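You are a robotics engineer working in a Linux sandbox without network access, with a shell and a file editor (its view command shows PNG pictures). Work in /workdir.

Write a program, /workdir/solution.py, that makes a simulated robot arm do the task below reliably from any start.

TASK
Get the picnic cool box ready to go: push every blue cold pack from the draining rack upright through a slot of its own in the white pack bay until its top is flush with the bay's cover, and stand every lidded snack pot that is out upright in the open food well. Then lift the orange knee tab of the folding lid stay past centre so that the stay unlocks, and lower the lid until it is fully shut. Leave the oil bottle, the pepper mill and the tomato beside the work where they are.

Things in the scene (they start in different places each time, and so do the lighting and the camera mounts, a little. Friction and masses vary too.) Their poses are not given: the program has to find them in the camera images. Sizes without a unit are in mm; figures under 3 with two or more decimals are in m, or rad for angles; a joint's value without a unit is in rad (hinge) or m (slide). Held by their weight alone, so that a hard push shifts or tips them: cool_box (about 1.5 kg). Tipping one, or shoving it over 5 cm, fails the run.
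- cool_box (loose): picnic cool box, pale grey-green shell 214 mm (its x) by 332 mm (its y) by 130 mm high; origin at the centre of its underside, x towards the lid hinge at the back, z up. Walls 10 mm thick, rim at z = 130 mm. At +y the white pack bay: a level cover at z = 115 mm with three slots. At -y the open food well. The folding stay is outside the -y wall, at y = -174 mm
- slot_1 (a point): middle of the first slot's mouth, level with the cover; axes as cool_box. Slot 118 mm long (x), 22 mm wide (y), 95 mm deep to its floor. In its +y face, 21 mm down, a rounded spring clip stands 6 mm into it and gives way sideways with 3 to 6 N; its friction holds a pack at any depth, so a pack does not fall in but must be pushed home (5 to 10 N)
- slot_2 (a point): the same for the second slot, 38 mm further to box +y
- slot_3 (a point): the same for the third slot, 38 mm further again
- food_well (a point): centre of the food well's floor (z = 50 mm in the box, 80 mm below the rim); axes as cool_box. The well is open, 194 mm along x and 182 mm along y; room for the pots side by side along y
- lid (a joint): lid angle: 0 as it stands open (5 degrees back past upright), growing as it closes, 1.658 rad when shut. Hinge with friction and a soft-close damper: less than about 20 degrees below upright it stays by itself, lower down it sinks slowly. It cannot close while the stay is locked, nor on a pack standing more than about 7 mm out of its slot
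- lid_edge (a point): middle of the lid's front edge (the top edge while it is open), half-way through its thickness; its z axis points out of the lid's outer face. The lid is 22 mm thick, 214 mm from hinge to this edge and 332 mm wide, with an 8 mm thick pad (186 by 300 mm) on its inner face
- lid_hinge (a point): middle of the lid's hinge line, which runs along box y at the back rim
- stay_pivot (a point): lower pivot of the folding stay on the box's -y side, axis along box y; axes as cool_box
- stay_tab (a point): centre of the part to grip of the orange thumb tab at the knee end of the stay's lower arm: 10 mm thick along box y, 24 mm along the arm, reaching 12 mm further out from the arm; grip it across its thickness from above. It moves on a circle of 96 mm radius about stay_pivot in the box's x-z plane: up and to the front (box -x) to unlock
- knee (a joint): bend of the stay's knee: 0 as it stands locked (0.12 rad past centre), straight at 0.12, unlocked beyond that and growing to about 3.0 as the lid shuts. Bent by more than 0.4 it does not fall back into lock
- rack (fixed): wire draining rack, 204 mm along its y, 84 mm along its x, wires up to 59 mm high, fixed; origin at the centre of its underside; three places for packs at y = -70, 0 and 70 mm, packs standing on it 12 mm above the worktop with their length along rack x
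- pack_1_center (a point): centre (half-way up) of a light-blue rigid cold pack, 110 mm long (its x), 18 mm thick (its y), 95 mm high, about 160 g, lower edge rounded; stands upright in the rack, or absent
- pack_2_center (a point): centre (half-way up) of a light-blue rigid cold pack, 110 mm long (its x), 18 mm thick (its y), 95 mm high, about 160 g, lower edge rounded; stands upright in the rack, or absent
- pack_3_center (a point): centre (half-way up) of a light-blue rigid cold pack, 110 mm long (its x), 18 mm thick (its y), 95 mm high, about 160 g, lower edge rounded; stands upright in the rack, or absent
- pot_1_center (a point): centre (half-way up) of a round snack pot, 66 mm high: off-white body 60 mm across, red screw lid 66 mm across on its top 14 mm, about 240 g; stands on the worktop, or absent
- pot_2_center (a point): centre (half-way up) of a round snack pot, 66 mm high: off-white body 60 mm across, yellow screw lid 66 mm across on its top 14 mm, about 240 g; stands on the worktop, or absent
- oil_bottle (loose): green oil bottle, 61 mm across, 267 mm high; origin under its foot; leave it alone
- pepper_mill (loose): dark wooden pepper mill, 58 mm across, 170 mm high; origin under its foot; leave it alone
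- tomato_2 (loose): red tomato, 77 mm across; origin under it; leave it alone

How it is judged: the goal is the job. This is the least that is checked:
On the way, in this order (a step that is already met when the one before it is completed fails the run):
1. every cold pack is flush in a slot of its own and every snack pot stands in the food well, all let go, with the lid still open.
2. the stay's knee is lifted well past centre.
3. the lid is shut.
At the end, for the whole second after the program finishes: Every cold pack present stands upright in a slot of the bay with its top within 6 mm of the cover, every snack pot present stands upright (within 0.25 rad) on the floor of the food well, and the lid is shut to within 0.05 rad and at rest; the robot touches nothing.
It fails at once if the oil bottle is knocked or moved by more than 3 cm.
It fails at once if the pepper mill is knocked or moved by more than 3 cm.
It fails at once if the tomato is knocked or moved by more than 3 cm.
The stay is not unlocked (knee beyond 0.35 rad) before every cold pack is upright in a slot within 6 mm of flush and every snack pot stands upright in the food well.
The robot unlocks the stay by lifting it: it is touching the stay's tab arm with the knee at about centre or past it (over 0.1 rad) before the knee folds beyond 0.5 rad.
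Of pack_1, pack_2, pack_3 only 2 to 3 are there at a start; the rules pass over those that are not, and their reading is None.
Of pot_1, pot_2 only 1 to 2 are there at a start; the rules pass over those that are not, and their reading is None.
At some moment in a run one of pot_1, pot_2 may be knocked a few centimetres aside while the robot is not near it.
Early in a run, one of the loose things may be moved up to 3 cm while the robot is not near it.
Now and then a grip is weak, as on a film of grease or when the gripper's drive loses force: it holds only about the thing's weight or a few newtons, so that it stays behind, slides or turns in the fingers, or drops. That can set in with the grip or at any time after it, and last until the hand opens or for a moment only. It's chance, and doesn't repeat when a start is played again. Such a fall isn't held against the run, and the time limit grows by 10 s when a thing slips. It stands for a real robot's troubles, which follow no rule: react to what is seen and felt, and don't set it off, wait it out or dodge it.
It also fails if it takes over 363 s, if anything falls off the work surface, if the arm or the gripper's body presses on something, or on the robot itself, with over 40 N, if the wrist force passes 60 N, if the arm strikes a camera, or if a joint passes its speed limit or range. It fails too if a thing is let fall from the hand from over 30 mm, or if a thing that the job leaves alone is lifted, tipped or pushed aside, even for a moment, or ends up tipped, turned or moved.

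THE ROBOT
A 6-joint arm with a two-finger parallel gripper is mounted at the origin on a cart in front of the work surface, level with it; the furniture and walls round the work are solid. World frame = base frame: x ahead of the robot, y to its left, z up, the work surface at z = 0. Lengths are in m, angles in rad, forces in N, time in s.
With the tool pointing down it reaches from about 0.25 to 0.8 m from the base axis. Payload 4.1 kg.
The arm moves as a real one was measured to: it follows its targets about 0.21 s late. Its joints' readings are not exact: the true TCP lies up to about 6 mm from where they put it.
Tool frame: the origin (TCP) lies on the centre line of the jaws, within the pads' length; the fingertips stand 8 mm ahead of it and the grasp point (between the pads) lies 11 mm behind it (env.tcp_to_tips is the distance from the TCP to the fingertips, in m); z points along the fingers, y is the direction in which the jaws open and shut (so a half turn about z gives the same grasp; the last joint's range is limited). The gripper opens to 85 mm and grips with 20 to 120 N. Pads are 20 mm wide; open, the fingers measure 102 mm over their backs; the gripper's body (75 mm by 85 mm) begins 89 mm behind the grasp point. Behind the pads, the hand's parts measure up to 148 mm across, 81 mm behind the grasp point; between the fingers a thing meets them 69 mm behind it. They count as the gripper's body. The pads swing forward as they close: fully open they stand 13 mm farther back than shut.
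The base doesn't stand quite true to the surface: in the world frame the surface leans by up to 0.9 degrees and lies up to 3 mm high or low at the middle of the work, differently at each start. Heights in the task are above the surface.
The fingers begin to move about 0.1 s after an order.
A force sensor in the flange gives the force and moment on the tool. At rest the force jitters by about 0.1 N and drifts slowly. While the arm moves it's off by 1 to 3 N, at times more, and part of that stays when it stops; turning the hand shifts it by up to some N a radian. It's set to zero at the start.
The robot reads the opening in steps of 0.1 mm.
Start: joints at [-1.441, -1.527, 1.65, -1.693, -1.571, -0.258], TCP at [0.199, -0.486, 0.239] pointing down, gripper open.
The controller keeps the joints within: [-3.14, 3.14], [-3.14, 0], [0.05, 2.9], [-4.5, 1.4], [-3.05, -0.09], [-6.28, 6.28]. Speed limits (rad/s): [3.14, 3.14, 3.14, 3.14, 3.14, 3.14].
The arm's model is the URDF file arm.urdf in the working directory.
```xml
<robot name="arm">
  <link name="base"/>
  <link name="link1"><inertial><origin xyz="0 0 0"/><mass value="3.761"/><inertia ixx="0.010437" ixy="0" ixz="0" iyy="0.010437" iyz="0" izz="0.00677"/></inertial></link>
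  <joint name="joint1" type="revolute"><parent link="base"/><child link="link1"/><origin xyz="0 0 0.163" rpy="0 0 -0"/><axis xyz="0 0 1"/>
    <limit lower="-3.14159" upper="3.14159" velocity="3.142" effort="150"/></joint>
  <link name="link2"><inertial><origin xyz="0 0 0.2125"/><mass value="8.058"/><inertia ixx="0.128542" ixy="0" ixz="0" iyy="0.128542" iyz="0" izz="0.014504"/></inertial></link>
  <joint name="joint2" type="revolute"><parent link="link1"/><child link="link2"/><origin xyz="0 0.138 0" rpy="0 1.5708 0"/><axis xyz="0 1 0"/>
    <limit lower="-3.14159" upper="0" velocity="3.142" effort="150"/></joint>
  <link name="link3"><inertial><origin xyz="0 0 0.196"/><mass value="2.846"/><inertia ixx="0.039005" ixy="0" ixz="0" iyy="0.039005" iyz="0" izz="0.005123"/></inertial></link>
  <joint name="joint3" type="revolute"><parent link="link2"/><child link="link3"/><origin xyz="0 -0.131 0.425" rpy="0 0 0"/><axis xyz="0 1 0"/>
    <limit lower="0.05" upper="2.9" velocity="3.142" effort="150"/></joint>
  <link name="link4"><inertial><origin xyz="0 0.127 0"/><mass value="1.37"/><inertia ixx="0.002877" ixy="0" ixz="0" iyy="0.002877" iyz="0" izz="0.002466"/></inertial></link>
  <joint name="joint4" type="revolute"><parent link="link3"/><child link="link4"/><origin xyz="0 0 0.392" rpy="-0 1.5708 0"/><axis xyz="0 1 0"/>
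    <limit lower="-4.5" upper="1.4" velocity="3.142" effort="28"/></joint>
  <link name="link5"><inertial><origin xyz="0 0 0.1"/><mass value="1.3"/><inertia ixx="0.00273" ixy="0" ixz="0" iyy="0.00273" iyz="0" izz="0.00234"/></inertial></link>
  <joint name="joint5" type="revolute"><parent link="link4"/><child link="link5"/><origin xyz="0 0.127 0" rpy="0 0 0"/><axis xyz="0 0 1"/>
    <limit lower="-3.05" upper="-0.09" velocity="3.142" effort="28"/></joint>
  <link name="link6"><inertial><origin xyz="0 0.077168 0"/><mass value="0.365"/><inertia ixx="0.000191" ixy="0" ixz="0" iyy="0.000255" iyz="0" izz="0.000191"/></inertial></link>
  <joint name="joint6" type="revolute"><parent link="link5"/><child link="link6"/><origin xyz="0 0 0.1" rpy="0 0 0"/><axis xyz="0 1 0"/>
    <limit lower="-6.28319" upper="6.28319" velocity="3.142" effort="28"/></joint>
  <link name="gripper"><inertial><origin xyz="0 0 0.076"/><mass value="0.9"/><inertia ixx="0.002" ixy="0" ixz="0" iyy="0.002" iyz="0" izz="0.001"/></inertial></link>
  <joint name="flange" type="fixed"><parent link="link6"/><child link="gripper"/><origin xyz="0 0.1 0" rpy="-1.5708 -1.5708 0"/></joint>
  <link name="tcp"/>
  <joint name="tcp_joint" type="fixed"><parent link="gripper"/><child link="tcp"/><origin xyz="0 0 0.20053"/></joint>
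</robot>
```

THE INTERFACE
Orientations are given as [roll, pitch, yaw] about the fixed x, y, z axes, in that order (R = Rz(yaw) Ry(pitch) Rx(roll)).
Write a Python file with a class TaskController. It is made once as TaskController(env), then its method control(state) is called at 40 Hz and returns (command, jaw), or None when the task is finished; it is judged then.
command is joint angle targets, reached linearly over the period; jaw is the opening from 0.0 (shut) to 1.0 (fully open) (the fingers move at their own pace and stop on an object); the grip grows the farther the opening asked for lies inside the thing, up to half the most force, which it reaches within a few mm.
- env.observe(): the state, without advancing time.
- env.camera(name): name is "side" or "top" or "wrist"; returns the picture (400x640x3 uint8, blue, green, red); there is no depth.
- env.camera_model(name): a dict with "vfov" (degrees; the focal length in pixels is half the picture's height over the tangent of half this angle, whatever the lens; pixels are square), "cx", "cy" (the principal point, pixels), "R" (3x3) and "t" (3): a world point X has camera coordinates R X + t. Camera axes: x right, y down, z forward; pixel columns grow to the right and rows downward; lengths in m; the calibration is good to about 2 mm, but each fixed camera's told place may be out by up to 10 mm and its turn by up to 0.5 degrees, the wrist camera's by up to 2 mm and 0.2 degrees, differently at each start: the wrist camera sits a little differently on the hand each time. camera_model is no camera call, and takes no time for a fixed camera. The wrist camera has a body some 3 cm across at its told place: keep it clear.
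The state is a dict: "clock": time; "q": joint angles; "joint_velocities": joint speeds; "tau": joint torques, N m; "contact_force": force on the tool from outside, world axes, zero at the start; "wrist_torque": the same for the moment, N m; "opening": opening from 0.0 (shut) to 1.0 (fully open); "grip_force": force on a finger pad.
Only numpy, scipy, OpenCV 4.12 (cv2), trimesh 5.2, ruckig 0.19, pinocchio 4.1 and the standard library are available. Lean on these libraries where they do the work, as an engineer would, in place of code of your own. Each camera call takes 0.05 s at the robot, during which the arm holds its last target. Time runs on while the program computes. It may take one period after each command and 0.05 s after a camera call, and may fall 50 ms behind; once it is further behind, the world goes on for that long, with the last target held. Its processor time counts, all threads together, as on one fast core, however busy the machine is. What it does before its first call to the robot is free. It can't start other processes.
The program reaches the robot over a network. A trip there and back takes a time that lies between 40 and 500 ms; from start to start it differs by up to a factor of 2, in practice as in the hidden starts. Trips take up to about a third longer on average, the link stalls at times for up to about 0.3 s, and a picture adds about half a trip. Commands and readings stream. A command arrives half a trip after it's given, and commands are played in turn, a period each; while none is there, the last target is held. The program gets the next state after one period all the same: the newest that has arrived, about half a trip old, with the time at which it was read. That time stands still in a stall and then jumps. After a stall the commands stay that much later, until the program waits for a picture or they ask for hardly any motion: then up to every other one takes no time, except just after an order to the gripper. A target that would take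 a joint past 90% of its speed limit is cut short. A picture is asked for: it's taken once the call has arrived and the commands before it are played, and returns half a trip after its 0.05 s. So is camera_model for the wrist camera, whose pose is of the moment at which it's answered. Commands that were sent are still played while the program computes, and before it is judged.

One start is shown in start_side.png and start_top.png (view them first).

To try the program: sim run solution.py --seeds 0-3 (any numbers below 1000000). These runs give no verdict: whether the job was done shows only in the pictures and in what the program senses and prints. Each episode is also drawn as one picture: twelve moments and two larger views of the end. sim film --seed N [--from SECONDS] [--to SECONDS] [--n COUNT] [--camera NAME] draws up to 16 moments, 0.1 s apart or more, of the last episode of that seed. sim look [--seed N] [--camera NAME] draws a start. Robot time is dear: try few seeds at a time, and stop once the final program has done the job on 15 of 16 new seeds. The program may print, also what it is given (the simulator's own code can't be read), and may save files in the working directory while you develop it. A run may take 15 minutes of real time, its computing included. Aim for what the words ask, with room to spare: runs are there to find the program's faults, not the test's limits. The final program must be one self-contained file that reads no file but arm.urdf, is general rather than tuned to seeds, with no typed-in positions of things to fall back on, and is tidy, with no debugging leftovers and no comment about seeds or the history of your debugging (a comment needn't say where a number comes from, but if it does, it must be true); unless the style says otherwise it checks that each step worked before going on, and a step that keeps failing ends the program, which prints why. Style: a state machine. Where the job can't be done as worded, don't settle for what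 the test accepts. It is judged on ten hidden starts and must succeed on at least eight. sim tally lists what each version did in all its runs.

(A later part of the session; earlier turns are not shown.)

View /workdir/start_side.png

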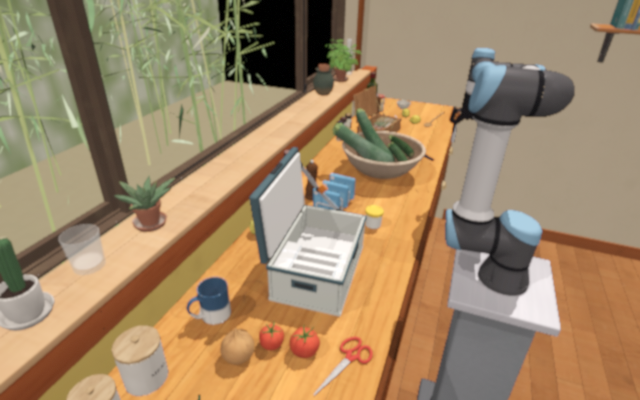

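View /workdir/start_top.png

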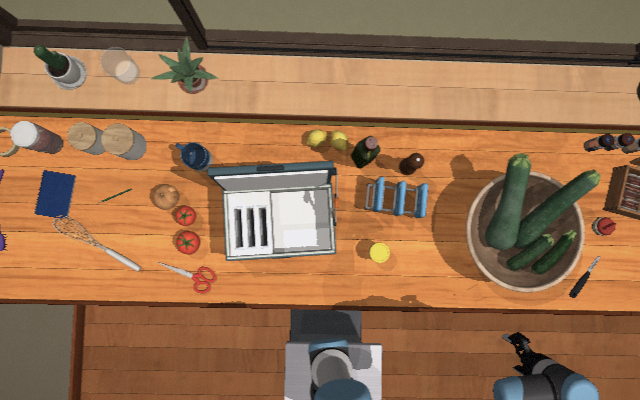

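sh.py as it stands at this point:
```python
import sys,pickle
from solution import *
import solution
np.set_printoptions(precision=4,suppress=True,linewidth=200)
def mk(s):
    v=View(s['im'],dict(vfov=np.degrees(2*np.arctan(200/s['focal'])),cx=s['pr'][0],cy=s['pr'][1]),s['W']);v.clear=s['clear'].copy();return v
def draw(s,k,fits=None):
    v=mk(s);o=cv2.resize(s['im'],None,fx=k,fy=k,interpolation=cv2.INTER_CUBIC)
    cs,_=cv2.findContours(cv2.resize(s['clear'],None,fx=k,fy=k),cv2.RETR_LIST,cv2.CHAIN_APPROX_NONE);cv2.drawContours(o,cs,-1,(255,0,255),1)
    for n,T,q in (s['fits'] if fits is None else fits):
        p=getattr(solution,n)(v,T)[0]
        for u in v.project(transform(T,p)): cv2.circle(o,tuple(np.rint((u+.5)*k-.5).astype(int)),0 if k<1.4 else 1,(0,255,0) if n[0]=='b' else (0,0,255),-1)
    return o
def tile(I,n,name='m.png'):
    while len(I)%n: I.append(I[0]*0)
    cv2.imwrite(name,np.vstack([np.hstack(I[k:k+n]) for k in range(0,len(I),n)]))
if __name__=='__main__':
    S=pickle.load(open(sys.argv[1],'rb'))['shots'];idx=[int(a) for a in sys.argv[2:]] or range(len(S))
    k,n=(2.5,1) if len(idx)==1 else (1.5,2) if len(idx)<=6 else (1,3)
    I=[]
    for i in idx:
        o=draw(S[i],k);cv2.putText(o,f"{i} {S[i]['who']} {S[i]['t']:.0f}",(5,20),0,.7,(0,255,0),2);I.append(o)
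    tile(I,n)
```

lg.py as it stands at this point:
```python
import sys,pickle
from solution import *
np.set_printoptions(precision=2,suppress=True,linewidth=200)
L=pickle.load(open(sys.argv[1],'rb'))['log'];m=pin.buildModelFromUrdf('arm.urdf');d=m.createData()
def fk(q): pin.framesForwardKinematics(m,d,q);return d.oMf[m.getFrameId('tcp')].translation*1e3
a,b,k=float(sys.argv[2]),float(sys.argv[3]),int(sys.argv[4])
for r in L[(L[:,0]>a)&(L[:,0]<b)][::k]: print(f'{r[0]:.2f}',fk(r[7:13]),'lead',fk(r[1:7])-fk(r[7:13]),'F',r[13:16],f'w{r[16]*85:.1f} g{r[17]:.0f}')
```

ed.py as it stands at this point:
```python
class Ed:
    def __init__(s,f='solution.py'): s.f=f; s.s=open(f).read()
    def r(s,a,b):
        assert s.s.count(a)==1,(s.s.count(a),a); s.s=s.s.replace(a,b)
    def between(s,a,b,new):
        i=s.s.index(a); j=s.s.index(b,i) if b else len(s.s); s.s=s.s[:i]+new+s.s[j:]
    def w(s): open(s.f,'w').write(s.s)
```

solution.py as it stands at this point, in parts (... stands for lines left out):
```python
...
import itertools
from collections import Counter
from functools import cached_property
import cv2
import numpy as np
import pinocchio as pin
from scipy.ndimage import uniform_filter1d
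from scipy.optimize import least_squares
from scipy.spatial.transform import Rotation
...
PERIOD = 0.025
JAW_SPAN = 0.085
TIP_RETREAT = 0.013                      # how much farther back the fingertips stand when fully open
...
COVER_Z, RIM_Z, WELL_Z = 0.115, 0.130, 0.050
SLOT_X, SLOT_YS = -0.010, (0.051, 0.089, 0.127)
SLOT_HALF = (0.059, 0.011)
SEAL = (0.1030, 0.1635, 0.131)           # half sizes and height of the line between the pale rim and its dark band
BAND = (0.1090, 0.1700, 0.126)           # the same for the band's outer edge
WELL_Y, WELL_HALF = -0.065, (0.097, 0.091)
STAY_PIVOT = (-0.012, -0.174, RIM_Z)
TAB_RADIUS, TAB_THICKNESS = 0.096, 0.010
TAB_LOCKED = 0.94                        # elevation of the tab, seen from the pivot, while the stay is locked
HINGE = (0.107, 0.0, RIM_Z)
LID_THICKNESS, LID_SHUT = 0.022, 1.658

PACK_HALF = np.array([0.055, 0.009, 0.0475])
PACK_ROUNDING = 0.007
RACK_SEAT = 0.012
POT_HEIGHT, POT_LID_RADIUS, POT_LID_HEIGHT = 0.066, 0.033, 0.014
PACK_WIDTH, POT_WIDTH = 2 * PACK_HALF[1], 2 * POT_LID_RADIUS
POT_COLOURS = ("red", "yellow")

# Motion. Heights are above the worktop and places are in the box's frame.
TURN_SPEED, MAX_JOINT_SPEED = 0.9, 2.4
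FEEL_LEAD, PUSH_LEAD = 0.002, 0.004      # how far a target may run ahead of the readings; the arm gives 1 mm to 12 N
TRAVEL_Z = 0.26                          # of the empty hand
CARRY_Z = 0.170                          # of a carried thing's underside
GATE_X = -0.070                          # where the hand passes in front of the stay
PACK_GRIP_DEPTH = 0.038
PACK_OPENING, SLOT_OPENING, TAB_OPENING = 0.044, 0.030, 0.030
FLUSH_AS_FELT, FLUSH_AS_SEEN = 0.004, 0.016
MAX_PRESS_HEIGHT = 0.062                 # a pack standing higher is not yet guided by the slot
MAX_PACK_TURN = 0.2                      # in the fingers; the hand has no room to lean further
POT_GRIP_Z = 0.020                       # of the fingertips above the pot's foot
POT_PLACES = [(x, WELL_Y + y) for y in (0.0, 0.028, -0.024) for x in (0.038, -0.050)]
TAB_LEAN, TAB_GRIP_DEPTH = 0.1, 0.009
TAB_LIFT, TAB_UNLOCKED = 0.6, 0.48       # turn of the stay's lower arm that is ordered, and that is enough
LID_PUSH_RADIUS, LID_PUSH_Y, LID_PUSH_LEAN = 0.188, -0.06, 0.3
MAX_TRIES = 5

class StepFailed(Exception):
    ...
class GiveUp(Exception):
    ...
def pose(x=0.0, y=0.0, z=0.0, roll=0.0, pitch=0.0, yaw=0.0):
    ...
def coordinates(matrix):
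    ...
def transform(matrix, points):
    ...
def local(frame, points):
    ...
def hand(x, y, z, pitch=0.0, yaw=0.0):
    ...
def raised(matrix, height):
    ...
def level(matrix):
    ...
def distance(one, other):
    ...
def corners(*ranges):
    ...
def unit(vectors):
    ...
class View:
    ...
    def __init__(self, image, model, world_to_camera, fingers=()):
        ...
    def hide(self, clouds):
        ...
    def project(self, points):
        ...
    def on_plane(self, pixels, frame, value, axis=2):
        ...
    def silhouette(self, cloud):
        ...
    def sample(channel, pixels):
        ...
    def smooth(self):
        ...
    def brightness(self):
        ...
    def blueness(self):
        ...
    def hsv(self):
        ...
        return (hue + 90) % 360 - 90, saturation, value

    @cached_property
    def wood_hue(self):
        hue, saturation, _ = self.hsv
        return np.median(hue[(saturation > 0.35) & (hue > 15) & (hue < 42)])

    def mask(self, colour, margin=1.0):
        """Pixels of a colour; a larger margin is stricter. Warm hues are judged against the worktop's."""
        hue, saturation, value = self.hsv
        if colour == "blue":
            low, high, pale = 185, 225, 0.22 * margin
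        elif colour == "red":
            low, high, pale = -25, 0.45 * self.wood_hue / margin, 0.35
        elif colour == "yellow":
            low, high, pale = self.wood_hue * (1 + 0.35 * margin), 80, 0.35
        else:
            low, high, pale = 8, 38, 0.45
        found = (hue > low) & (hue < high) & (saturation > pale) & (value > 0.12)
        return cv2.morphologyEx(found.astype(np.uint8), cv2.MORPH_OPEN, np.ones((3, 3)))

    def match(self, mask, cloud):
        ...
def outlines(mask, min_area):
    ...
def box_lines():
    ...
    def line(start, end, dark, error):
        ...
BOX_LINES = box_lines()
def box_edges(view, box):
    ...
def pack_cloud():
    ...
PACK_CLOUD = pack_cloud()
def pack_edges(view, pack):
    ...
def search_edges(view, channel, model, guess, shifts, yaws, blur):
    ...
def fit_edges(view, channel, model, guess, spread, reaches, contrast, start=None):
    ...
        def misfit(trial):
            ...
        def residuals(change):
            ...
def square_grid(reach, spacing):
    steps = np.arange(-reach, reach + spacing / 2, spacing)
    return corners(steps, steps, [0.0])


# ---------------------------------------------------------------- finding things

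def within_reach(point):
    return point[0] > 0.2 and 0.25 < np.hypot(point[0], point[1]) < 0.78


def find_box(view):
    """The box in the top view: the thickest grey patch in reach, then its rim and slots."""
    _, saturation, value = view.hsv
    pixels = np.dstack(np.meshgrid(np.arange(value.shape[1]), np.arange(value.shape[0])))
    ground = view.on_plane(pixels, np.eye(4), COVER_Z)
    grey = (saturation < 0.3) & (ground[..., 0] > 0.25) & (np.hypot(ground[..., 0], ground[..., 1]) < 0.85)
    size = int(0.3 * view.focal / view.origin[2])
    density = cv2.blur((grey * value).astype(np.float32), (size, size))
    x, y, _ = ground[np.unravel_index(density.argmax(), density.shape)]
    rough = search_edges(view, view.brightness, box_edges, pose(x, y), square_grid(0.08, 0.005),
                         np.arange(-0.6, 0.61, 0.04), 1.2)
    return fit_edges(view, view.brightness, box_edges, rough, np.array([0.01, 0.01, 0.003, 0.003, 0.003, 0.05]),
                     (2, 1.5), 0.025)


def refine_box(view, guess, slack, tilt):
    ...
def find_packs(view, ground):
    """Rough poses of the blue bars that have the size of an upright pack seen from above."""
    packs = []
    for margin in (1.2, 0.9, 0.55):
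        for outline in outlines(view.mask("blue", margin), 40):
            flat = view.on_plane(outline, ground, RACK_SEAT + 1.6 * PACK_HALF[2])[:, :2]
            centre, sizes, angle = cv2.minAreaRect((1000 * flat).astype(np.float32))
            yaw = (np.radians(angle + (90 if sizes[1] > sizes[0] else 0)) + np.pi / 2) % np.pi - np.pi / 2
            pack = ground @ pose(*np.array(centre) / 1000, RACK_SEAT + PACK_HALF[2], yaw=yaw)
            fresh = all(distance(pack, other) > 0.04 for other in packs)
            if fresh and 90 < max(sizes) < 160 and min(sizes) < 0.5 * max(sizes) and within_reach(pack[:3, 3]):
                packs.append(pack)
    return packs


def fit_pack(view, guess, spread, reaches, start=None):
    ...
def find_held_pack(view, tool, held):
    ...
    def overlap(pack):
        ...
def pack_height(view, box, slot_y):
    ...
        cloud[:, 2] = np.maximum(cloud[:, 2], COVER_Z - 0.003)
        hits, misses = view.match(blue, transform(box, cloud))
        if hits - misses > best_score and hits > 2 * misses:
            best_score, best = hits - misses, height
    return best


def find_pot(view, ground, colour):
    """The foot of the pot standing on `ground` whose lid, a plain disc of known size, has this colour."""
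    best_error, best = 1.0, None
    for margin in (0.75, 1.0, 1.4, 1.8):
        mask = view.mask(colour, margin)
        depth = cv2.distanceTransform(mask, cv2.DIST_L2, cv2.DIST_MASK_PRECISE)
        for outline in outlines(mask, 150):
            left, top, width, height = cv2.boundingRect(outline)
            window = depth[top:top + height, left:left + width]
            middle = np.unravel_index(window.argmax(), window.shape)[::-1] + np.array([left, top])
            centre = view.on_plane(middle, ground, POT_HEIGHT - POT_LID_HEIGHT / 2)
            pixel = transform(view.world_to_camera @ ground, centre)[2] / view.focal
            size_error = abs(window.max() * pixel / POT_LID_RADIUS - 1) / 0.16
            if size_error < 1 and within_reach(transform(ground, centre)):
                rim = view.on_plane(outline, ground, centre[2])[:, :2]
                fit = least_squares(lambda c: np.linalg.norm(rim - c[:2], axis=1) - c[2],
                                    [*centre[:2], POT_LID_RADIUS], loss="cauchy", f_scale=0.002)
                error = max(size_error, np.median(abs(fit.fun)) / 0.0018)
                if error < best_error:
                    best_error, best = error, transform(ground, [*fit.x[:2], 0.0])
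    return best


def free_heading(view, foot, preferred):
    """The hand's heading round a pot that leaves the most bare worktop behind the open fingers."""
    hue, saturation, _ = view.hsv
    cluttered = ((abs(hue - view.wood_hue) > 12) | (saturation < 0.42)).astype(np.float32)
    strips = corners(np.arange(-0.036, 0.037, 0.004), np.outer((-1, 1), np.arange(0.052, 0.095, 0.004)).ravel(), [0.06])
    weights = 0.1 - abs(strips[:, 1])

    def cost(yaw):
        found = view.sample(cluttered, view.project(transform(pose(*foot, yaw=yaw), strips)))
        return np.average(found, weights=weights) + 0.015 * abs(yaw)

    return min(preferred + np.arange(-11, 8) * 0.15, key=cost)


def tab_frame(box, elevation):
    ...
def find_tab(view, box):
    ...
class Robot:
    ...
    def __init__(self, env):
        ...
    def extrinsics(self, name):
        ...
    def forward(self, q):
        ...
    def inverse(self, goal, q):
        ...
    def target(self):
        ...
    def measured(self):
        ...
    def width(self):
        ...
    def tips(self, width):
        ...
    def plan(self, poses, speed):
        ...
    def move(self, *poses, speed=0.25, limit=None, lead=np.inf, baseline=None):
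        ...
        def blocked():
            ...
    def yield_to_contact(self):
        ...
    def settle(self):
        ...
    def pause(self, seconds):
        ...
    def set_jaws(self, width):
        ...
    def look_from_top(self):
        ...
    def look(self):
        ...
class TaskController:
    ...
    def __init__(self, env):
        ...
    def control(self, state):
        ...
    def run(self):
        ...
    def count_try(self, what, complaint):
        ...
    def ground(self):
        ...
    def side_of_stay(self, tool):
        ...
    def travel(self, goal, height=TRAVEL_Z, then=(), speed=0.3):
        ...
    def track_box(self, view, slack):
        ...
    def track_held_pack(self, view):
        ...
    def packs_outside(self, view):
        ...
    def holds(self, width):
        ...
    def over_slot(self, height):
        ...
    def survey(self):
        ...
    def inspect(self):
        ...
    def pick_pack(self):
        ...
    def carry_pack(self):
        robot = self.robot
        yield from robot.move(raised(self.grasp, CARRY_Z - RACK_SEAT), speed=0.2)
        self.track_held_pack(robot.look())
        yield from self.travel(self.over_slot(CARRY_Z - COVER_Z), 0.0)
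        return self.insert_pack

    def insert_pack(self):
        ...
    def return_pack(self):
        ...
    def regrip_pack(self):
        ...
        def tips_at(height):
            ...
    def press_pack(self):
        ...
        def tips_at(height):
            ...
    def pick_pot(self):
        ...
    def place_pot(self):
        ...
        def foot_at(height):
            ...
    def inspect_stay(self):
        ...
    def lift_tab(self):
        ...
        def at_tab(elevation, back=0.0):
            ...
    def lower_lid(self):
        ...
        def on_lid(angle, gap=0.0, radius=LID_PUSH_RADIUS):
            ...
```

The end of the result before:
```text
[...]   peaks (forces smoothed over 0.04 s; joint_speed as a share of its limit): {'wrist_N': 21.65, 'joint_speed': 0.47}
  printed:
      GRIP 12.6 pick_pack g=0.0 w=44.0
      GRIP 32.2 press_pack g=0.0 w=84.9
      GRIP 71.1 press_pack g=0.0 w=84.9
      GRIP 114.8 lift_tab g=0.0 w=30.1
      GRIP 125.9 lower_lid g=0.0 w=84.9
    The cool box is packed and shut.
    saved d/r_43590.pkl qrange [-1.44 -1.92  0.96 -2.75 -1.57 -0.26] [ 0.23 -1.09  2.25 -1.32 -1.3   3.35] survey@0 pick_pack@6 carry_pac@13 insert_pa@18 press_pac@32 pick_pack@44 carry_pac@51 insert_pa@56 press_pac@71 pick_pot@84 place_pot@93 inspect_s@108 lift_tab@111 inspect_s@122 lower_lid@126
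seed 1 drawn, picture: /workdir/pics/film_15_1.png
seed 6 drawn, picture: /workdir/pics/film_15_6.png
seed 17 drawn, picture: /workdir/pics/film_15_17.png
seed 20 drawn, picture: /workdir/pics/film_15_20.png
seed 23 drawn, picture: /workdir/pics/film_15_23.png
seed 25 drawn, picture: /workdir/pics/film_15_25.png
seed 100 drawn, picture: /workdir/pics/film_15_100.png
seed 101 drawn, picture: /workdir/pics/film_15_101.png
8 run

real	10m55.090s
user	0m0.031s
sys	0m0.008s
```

```bash
cd /workdir; cat > t5.py <<'E'
from sh import *
S=pickle.load(open('d/r_46298.pkl','rb'))['shots'];I=[]
for i,s in enumerate(S):
    if s['who']=='pick_pot' and s['t']<170:
        v=mk(s);print(i,s['t'],v.wood_hue,[find_pot(v,pose(z=s['box'][2,3]),c) for c in POT_COLOURS])
        if s['t']>150:
            I.append(s['im']);I.append(np.dstack([v.mask('yellow',m)*255 for m in (.75,1,1.4)]))
            h=v.hsv[0];I.append(cv2.applyColorMap(np.clip(h*4,0,255).astype('u1'),cv2.COLORMAP_JET))
tile(I,3)
E
python t5.py; python lg.py d/r_53275.pkl 14.6 17 3;  python lg.py d/r_37772.pkl 95.5 98 4
```

View /workdir/m.png

```text
20 128.8 27.143234 [array([ 0.4633, -0.0757,  0.0068]), array([ 0.4486, -0.3094,  0.0068])]
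21 132.0083 32.134567 [array([ 0.4653, -0.0742,  0.0068]), None]
23 152.875 27.15657 [None, array([ 0.4481, -0.3092,  0.0063])]
24 157.0083 31.964985 [None, None]
26 160.6833 27.151428 [None, array([ 0.4478, -0.3093,  0.0068])]
27 164.8667 31.971249 [None, None]
29 168.5833 27.158005 [None, array([ 0.4478, -0.3094,  0.0064])]
14.61 [ 599.87 -166.23  225.08] lead [-0.44  0.23 14.17] F [ 7.28 -5.48 -0.38] w15.5 g61
14.68 [ 599.75 -166.17  230.91] lead [-0.33  0.17  8.34] F [ 7.74 -6.23 -0.48] w15.5 g61
14.75 [ 599.62 -166.1   234.86] lead [-0.19  0.1   4.39] F [ 8.34 -5.5  -0.64] w15.5 g61
14.82 [ 599.52 -166.04  236.97] lead [-0.09  0.04  2.28] F [ 6.78 -5.24 -0.93] w15.5 g61
14.90 [ 599.45 -166.01  238.04] lead [-0.02  0.01  1.21] F [ 6.89 -5.4  -1.18] w15.5 g61
14.98 [ 599.41 -166.    238.62] lead [ 0.01 -0.    0.63] F [ 7.19 -5.74 -1.46] w15.5 g61
15.04 [ 599.4  -165.99  238.82] lead [ 0.03 -0.01  0.43] F [ 7.83 -5.76 -1.07] w15.5 g61
15.12 [ 599.4  -165.99  238.98] lead [ 0.02 -0.01  0.27] F [ 7.46 -5.96 -1.21] w15.5 g61
15.41 [ 599.38 -165.98  239.09] lead [ 0.05 -0.02  0.16] F [ 7.61 -5.61 -0.99] w17.4 g15
15.48 [ 599.38 -165.98  239.1 ] lead [0.01 0.02 0.15] F [ 7.64 -5.64 -1.27] w17.4 g15
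15.57 [ 599.38 -165.98  239.1 ] lead [-0.76  0.92  0.15] F [ 7.66 -5.96 -1.15] w17.4 g15
15.63 [ 599.37 -165.98  239.1 ] lead [-3.34  3.92  0.17] F [ 7.51 -5.9  -1.42] w17.4 g15
15.71 [ 599.33 -165.92  239.1 ] lead [-8.79 10.26  0.21] F [ 7.76 -6.02 -1.35] w17.4 g15
15.78 [ 598.92 -165.48  239.08] lead [-17.56  20.49   0.29] F [ 8.39 -6.26 -0.98] w17.4 g15
15.86 [ 597.51 -163.91  239.  ] lead [-28.23  32.97   0.45] F [ 7.99 -6.21 -0.73] w17.4 g14
15.93 [ 594.38 -160.24  239.03] lead [-38.99  45.47   0.52] F [ 8.54 -6.22 -0.77] w15.2 g66
16.02 [ 587.9  -152.62  239.11] lead [-47.15  54.87   0.54] F [ 8.28 -6.38 -2.15] w15.2 g66
16.07 [ 581.39 -144.9   239.25] lead [-55.01  64.31   0.5 ] F [ 7.9  -6.27 -1.57] w15.2 g66
16.17 [ 568.3  -129.32  239.59] lead [-55.05  66.38   0.24] F [ 8.6  -6.32 -2.41] w15.2 g66
16.23 [ 557.18 -116.11  239.87] lead [-54.73  71.7   -0.  ] F [ 7.77 -5.85 -2.32] w15.2 g66
16.30 [ 545.38 -101.93  240.12] lead [-50.39  77.32  -0.25] F [ 7.63 -6.67 -0.89] w15.2 g66
16.37 [533.54 -87.08 240.3 ] lead [-42.67  83.53  -0.49] F [ 8.19 -7.08 -1.65] w15.2 g66
16.46 [518.51 -65.61 240.4 ] lead [-29.13  83.95  -0.69] F [ 6.43 -6.52 -1.18] w15.2 g66
16.54 [507.44 -44.9  240.34] lead [-17.54  85.49  -0.79] F [ 7.51 -7.64 -0.64] w15.2 g66
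16.62 [500.28 -25.2  240.2 ] lead [-8.34 88.   -0.88] F [ 8.56 -6.23 -1.43] w15.2 g66
16.68 [496.13  -6.94 240.03] lead [-0.64 91.75 -1.02] F [ 6.73 -6.04 -1.68] w15.2 g66
16.77 [493.62  16.59 239.84] lead [ 6.61 90.09 -1.21] F [ 7.25 -6.8  -1.26] w15.2 g66
16.84 [493.43  38.13 239.55] lead [12.26 90.34 -1.33] F [ 6.9  -7.85 -1.52] w15.2 g66
16.92 [494.98  59.79 239.33] lead [16.43 90.43 -1.53] F [ 7.68 -7.47 -0.56] w15.2 g66
16.99 [498.    81.46 239.08] lead [19.16 90.51 -1.7 ] F [ 8.3  -7.01 -1.01] w15.2 g66
95.51 [ 435.2  -303.3    24.52] lead [ 0.01 -0.01 -0.15] F [-0.04  1.43  1.19] w84.9 g0
95.62 [ 435.2  -303.31   24.43] lead [ 0.   -0.   -0.05] F [0.17 1.12 0.74] w84.9 g0
95.72 [ 435.2  -303.31   24.39] lead [ 0.   -0.   -0.02] F [-0.02  1.52  1.11] w84.9 g0
95.81 [ 435.21 -303.32   24.39] lead [-0.    0.01 -0.01] F [0.01 1.2  0.95] w80.3 g0
95.92 [ 435.25 -303.33   24.43] lead [-0.05  0.02 -0.05] F [-5.98  7.75 34.7 ] w64.6 g33
96.02 [ 435.56 -303.69   24.99] lead [-0.36  0.38 -0.62] F [-0.29  1.82  9.08] w63.6 g66
96.11 [ 435.56 -303.69   24.99] lead [-0.35  0.38 -0.62] F [-0.27  1.83  9.38] w63.6 g66
96.22 [ 435.57 -303.69   25.  ] lead [-0.36  0.38 -0.63] F [-0.36  1.85  9.09] w63.6 g66
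96.32 [ 435.54 -303.67   24.9 ] lead [-0.33  0.36 -0.53] F [0.69 1.43 7.07] w63.6 g67
96.40 [ 435.31 -303.42   24.57] lead [-0.11  0.11  0.48] F [0.53 1.21 1.22] w64.7 g27
96.52 [ 435.32 -303.41   24.53] lead [-0.11  0.1   5.55] F [0.3  1.33 2.15] w64.7 g25
96.61 [ 435.27 -303.37   24.58] lead [-0.06  0.06 18.67] F [ 0.28  1.1  -0.81] w64.7 g25
96.72 [ 435.05 -303.15   25.93] lead [ 0.15 -0.16 37.01] F [-0.06  0.53 -1.98] w64.7 g24
96.81 [ 435.01 -303.12   30.87] lead [ 0.2  -0.19 54.  ] F [ 0.09  1.23 -2.07] w64.7 g22
96.91 [ 435.1  -303.21   42.09] lead [ 0.11 -0.1  64.79] F [ 0.48  1.39 -2.03] w64.7 g17
97.02 [ 435.32 -303.46   60.2 ] lead [-0.11  0.15 68.68] F [ 0.3   0.71 -1.49] w63.8 g24
97.12 [ 435.52 -303.81   79.44] lead [-0.31  0.5  71.43] F [ 1.63  1.85 -0.48] w56.2 g0
97.22 [ 435.66 -303.85  101.73] lead [-0.2   1.97 69.69] F [-0.38  1.75 -0.59] w31.0 g0
97.32 [ 435.74 -303.92  121.34] lead [ 0.98  8.91 65.12] F [-0.2   0.63 -0.32] w8.9 g0
97.41 [ 435.84 -303.73  141.08] lead [ 3.63 23.86 52.05] F [-1.06  0.81  0.61] w0.0 g0
97.53 [ 436.27 -301.23  164.17] lead [ 6.9  41.73 30.32] F [-0.23  0.54  1.9 ] w0.0 g0
97.62 [ 437.52 -293.91  178.95] lead [ 9.58 56.06 15.62] F [-1.28  0.74  1.93] w0.0 g0
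97.72 [ 439.67 -281.85  187.14] lead [11.37 65.64  7.5 ] F [ 0.   -0.11  1.12] w0.0 g0
97.82 [ 442.85 -264.27  191.51] lead [12.12 69.71  3.21] F [0.16 1.16 0.62] w0.0 g0
97.92 [ 446.55 -244.33  193.44] lead [12.35 71.41  1.36] F [0.23 1.67 0.18] w0.0 g0
```

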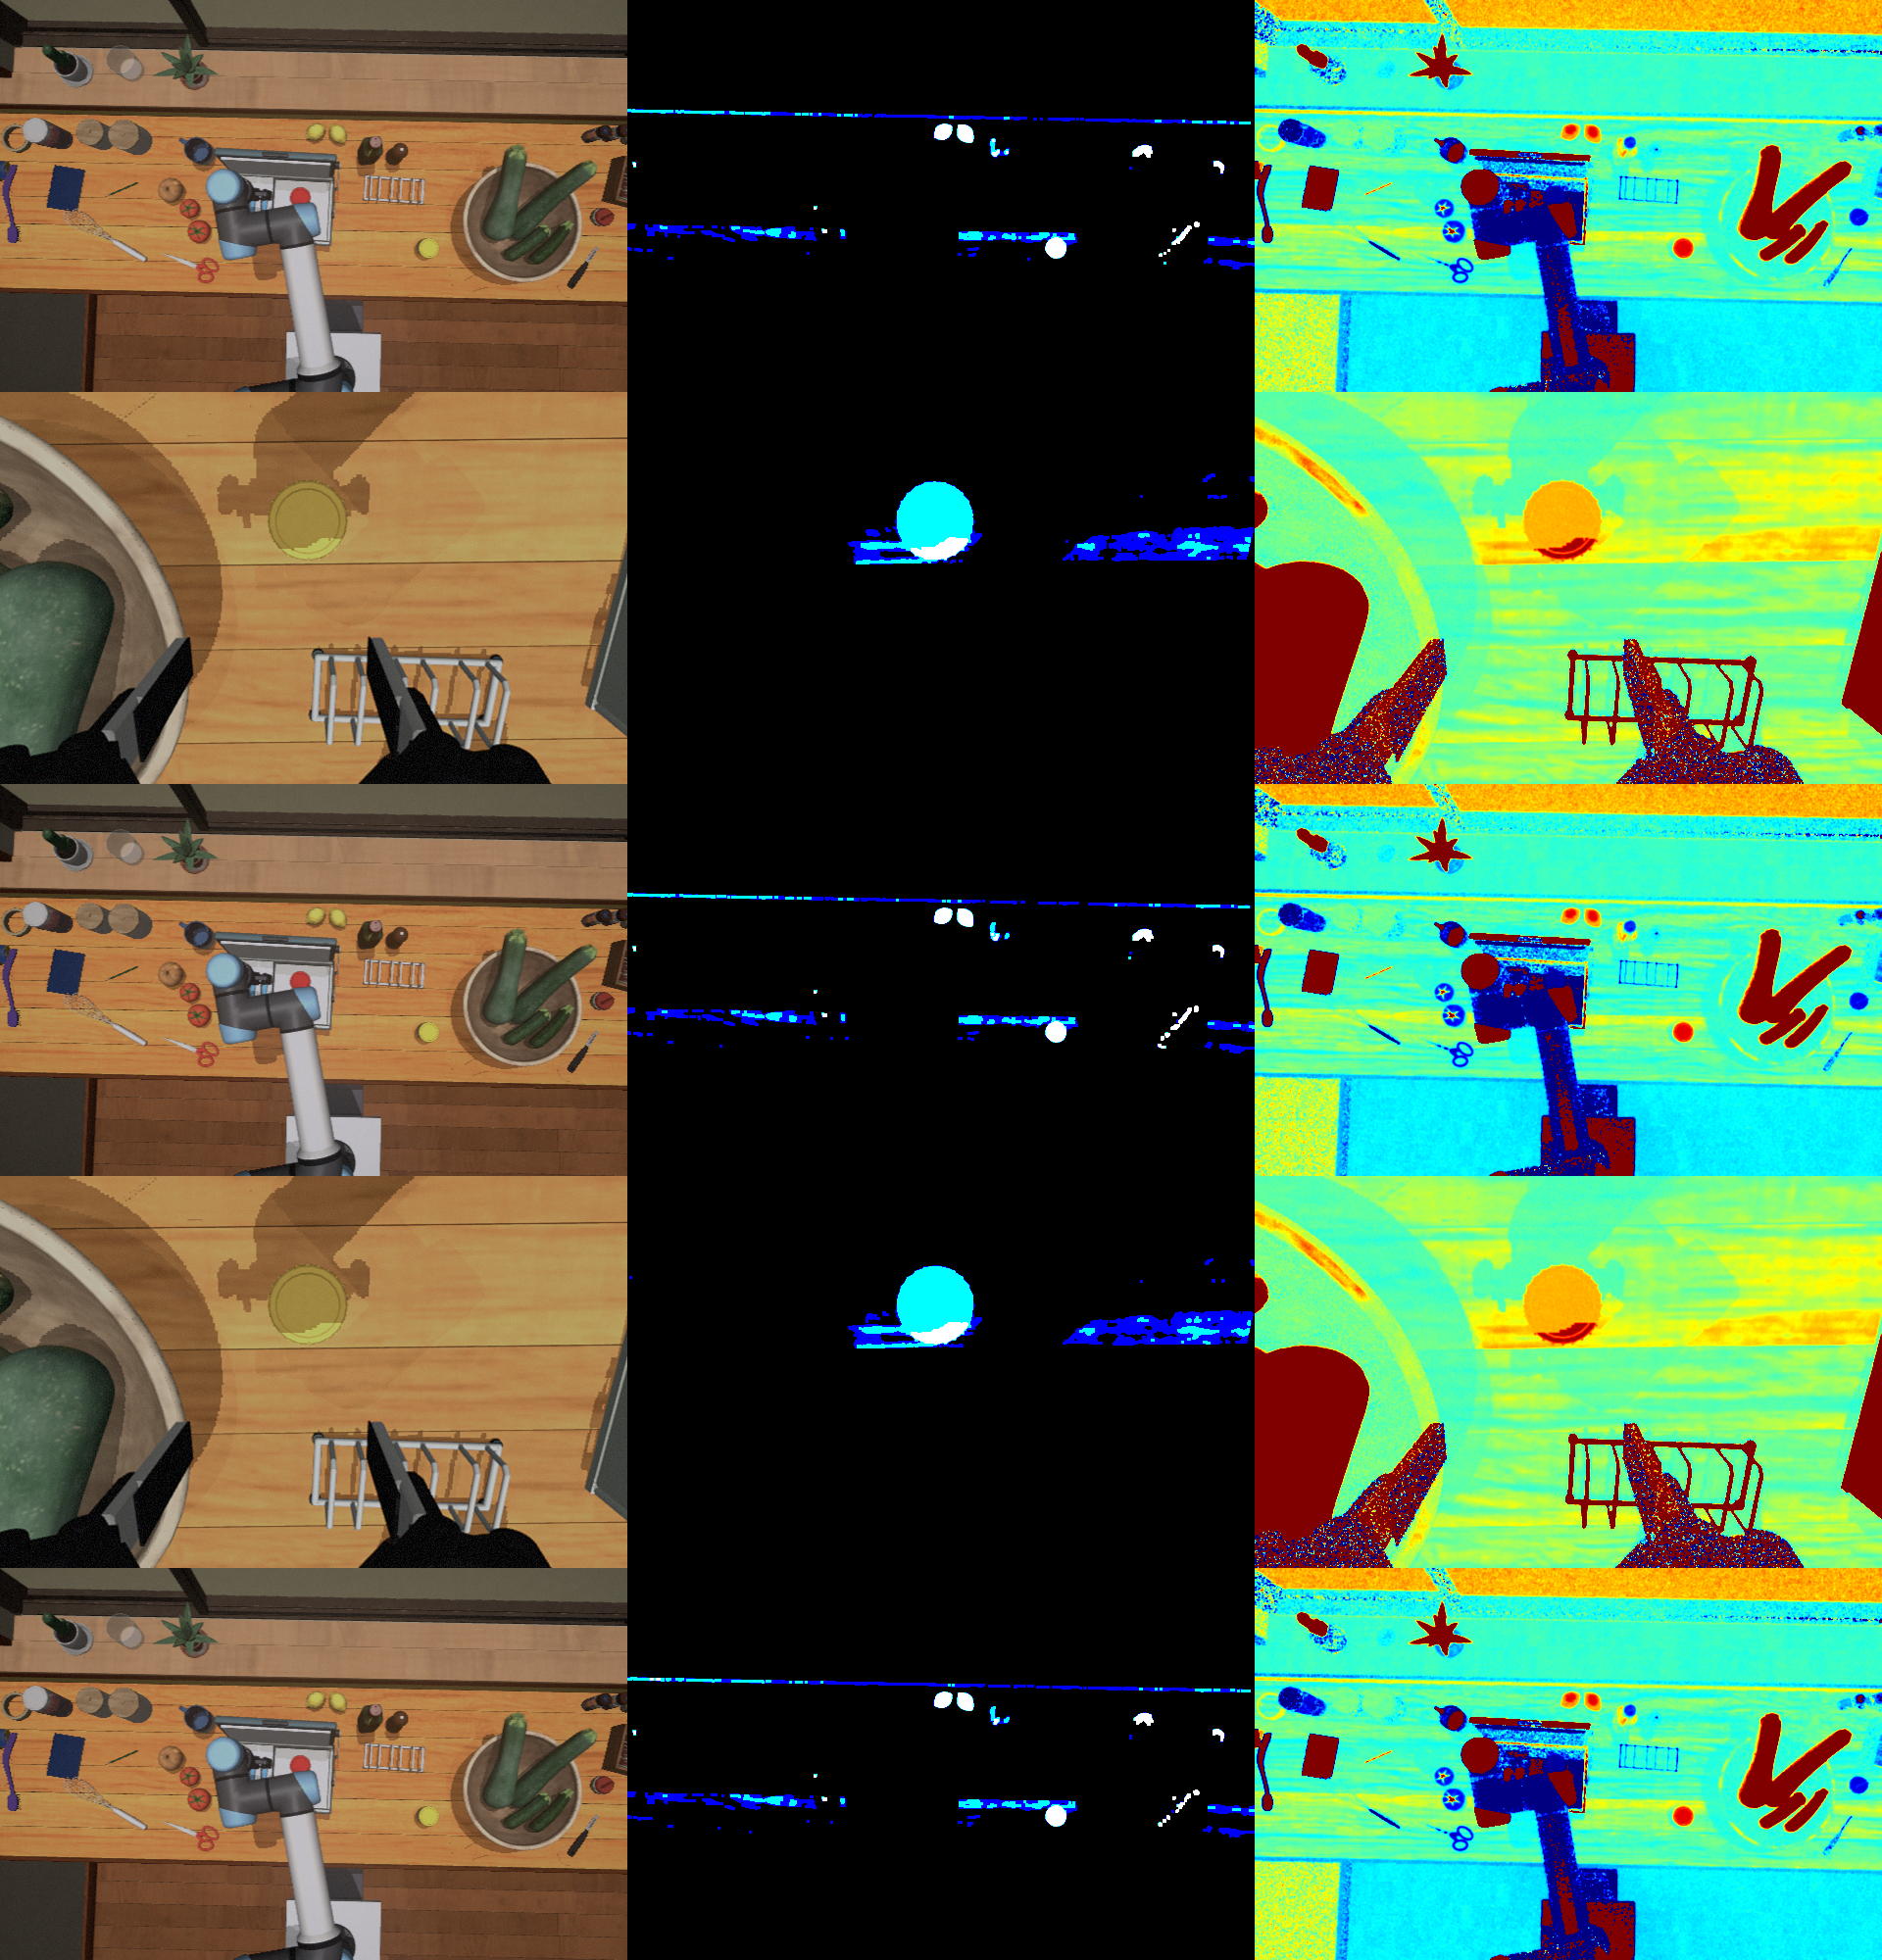

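```bash
cd /workdir; cp solution.py old1.py; python - <<'E'
from ed import Ed
e=Ed()
e.between("def find_pot(","def free_heading",'''def find_pot(view, ground, colour):
    """The foot of the pot standing on `ground`: a plain disc of this colour with an edge all round at a lid's size."""
    depth = cv2.distanceTransform(view.mask(colour), cv2.DIST_L2, 5)
    pixel = (local(ground, view.origin)[2] - POT_HEIGHT) / view.focal
    pixels = np.argwhere(depth * pixel > 0.5 * POT_LID_RADIUS)[:, ::-1]
    pixels = pixels[::1 + len(pixels) // 12000]
    centres = view.on_plane(pixels, ground, POT_HEIGHT)
    scales = transform(view.world_to_camera @ ground, centres)[:, 2] / view.focal
    roomy = depth[pixels[:, 1], pixels[:, 0]] * scales > 0.75 * POT_LID_RADIUS
    centres = centres[roomy & within_reach(transform(ground, centres))]
    if not len(centres):
        return None
    angles = np.linspace(0, 2 * np.pi, 36, endpoint=False)
    ring = np.column_stack([np.cos(angles), np.sin(angles), 0 * angles])
    inner, outer = (view.sample(view.smooth, view.project(transform(ground, centres[:, None] + radius * ring)))
                    for radius in POT_LID_RADIUS + np.array([-1, 1]) * max(0.0025, 1.1 * pixel))
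    scores = np.minimum(np.linalg.norm(inner - outer, axis=2) / 0.09, 1).mean(axis=1)
    if scores.max() < 0.8:
        return None
    best = (scores > scores.max() - 0.02) & (np.linalg.norm(centres - centres[scores.argmax()], axis=1) < 0.01)
    return transform(ground, centres[best].mean(axis=0) * (1, 1, 0))


''')
e.between("def within_reach","def find_box",'''def within_reach(points):
    return (points[..., 0] > 0.2) & (np.hypot(points[..., 0], points[..., 1]) < 0.76)


''')
e.between("    def mask(self","        found = (hue > low)",'''    def mask(self, colour, pale=None):
        """Pixels of a colour, down to the saturation `pale`. Yellow is told from the worktop's own hue."""
        hue, saturation, value = self.hsv
        low, high, usual = COLOURS[colour]
        if colour == "yellow":
            low = min(low, 1.2 * self.wood_hue)
''')
e.r("(saturation > pale) & (value > 0.12)","(saturation > (pale or usual)) & (value > 0.1)")
e.r('''    for margin in (1.2, 0.9, 0.55):
        for outline in outlines(view.mask("blue", margin), 40):''','''    for pale in (0.26, 0.2, 0.12):
        for outline in outlines(view.mask("blue", pale), 40):''')
e.r('POT_COLOURS = ("red", "yellow")\n','''POT_COLOURS = ("red", "yellow")
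# Range of hue in degrees, and least saturation.
COLOURS = {"blue": (185, 225, 0.22), "red": (-25, 14, 0.35), "yellow": (39, 85, 0.35), "orange": (8, 40, 0.42)}
''')
e.r('''        self.track_held_pack(robot.look())
        yield from self.travel''','''        self.track_held_pack(robot.look())
        if robot.state["grip_force"] < FIRM_GRIP:
            raise StepFailed("the grip has gone weak")
        yield from self.travel''')
e.r("POT_GRIP_Z =","FIRM_GRIP = 35.0\nPOT_GRIP_Z =")
e.w()
E
cat > t6.py <<'E'
import old1,glob,time,re
from sh import *
src=open('solution.py').read().replace("    if scores.max() < 0.8:","    SC.append(round(float(scores.max()),2))\n    if scores.max() < 0.8:")
G={'SC':[]};exec(src,G)
def both(s,g,tag):
    v=mk(s);vo=old1.View(s['im'],dict(vfov=np.degrees(2*np.arctan(200/s['focal'])),cx=s['pr'][0],cy=s['pr'][1]),s['W'])
    for c in POT_COLOURS:
        G['SC'].clear();t=time.time();a=G['find_pot'](v,g,c);t=time.time()-t;b=old1.find_pot(vo,g,c);sc=G['SC'][0] if G['SC'] else 0
        d=None if a is None or b is None else np.linalg.norm(a-b)*1e3
        if (a is None)!=(b is None) or (d and d>2.5) or .6<sc<.93 or t>.3: print(tag,c,a,b,d,sc,round(t,2))
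for f in sorted(glob.glob('d/r_*.pkl')+glob.glob('d/s*.pkl')):
    S=pickle.load(open(f,'rb'))['shots']
    for i,s in enumerate(S):
        if s['who']=='survey': both(s,np.eye(4),(f,i,'survey'))
        if s['who']=='pick_pot': both(s,pose(z=s['box'][2,3]),(f,i,'pick'))
        if s['who']=='inspect' and s['t']>70: both(s,s['fits'][0][1]@pose(z=.05),(f,i,'insp'))
s=dict(S[0])
for f in glob.glob('tops/*.png'):
    s['im']=cv2.imread(f);both(s,np.eye(4),f)
E
python t6.py
```

```text
('d/r_28467.pkl', 16, 'insp') red [0.61   0.1286 0.0517] [0.6123 0.1259 0.0517] 3.5736362057121434 1.0 0.03
('d/r_32303.pkl', 16, 'insp') red [0.6062 0.1337 0.0551] [0.6072 0.1308 0.0551] 3.0740622983932466 1.0 0.03
('d/r_46298.pkl', 0, 'survey') yellow [ 0.4466 -0.308   0.    ] [ 0.4476 -0.311   0.    ] 3.1619456285663197 0.98 0.01
('d/r_46298.pkl', 20, 'pick') yellow [ 0.4469 -0.3063  0.0068] [ 0.4486 -0.3094  0.0068] 3.4853980503392585 0.98 0.01
('d/r_46298.pkl', 21, 'pick') yellow [ 0.451  -0.2994  0.0068] None None 0.81 0.02
('d/r_46298.pkl', 23, 'pick') red [0.6096 0.118  0.0063] None None 1.0 0.01
('d/r_46298.pkl', 23, 'pick') yellow [ 0.4469 -0.3065  0.0063] [ 0.4481 -0.3092  0.0063] 2.982760565993554 0.98 0.01
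('d/r_46298.pkl', 24, 'pick') yellow [ 0.4454 -0.3075  0.0063] None None 1.0 0.01
('d/r_46298.pkl', 26, 'pick') red [0.6096 0.1179 0.0068] None None 1.0 0.01
('d/r_46298.pkl', 26, 'pick') yellow [ 0.4469 -0.3063  0.0068] [ 0.4478 -0.3093  0.0068] 3.1083566329469017 0.98 0.01
('d/r_46298.pkl', 27, 'pick') yellow [ 0.4455 -0.3077  0.0068] None None 0.99 0.01
('d/r_46298.pkl', 29, 'pick') red [0.6096 0.118  0.0064] None None 1.0 0.01
('d/r_46298.pkl', 29, 'pick') yellow [ 0.4469 -0.3064  0.0064] [ 0.4478 -0.3094  0.0064] 3.049258768640655 0.98 0.01
('d/r_46298.pkl', 30, 'pick') yellow [ 0.4455 -0.3077  0.0064] None None 1.0 0.01
('d/r_46298.pkl', 32, 'pick') red [0.6085 0.1185 0.0067] None None 1.0 0.01
('d/r_46298.pkl', 32, 'pick') yellow [ 0.4469 -0.3063  0.0067] [ 0.448  -0.3093  0.0067] 3.1584101188381375 0.98 0.01
('d/r_46298.pkl', 33, 'pick') yellow [ 0.4453 -0.3076  0.0067] None None 0.99 0.01
('d/r_53275.pkl', 15, 'pick') red [ 0.4141 -0.3204  0.0025] [ 0.4144 -0.3241  0.0025] 3.7082765811211855 1.0 0.02
('d/r_53275.pkl', 19, 'insp') red [0.5091 0.1238 0.0531] [0.509  0.1206 0.0531] 3.1726598139728077 1.0 0.02
('d/s0b.pkl', 0, 'survey') yellow [ 0.4535 -0.1659  0.    ] [ 0.4514 -0.1678  0.    ] 2.8448879579169266 1.0 0.01
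('d/s0b.pkl', 14, 'pick') red [ 0.3899 -0.3027  0.0068] [ 0.3873 -0.3056  0.0068] 3.855754381423057 0.91 0.02
('d/s0b.pkl', 15, 'pick') red None [ 0.387  -0.3004  0.0068] None 0.69 0.03
('d/s0b.pkl', 15, 'pick') yellow [ 0.4467 -0.1707  0.0068] [ 0.4494 -0.1718  0.0068] 2.862643436894193 0.99 0.01
('d/s0b.pkl', 16, 'pick') yellow [ 0.4458 -0.1702  0.0068] [ 0.4494 -0.1717  0.0068] 3.8983348352826415 1.0 0.02
('d/s0b.pkl', 19, 'insp') yellow [0.6035 0.1143 0.0561] [0.6055 0.1107 0.0561] 4.0933314889010735 1.0 0.01
('d/s0b.pkl', 20, 'pick') red [ 0.3862 -0.3069  0.0068] [ 0.3851 -0.307   0.0068] 1.1213116281256148 0.81 0.02
('d/s0b.pkl', 21, 'pick') red [ 0.3812 -0.3038  0.0068] [ 0.3837 -0.3047  0.0068] 2.6500974528935863 1.0 0.02
('d/s0b.pkl', 22, 'pick') red [ 0.3796 -0.304   0.0068] [ 0.3834 -0.3059  0.0068] 4.281267665591255 1.0 0.02
('d/s0b.pkl', 25, 'insp') red [0.5188 0.1221 0.0557] [0.5186 0.1187 0.0556] 3.435365154455032 1.0 0.02
('d/s0b.pkl', 25, 'insp') yellow [0.6034 0.1144 0.0561] [0.6055 0.1108 0.0561] 4.110964290805299 1.0 0.01
tops/11.png red [ 0.4403 -0.1112  0.    ] [ 0.438 -0.112  0.   ] 2.5010493406605305 1.0 0.02
tops/11.png yellow [ 0.4325 -0.3225  0.    ] [ 0.4318 -0.326   0.    ] 3.5562465564025114 0.99 0.01
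tops/23.png red [ 0.4752 -0.2532  0.    ] [ 0.4752 -0.257   0.    ] 3.8096201963879004 1.0 0.01
tops/6.png yellow [ 0.4645 -0.2829  0.    ] [ 0.4657 -0.2861  0.    ] 3.35116881151691 0.96 0.01
tops/4.png yellow [ 0.4487 -0.1164  0.    ] [ 0.4489 -0.1191  0.    ] 2.7558176802286396 1.0 0.01
tops/0.png yellow [ 0.454 -0.176  0.   ] [ 0.4518 -0.1772  0.    ] 2.5138908852068105 1.0 0.01
tops/2.png yellow [ 0.4735 -0.1442  0.    ] [ 0.472  -0.1475  0.    ] 3.6058753068880165 0.97 0.01
tops/12.png yellow [ 0.4517 -0.1059  0.    ] [ 0.4517 -0.1096  0.    ] 3.639365218578897 1.0 0.01
tops/21.png red [ 0.417  -0.2994  0.    ] [ 0.4155 -0.3015  0.    ] 2.531225223744974 1.0 0.01
tops/22.png yellow [ 0.4599 -0.1384  0.    ] [ 0.4579 -0.1419  0.    ] 4.025123600631299 1.0 0.01
```

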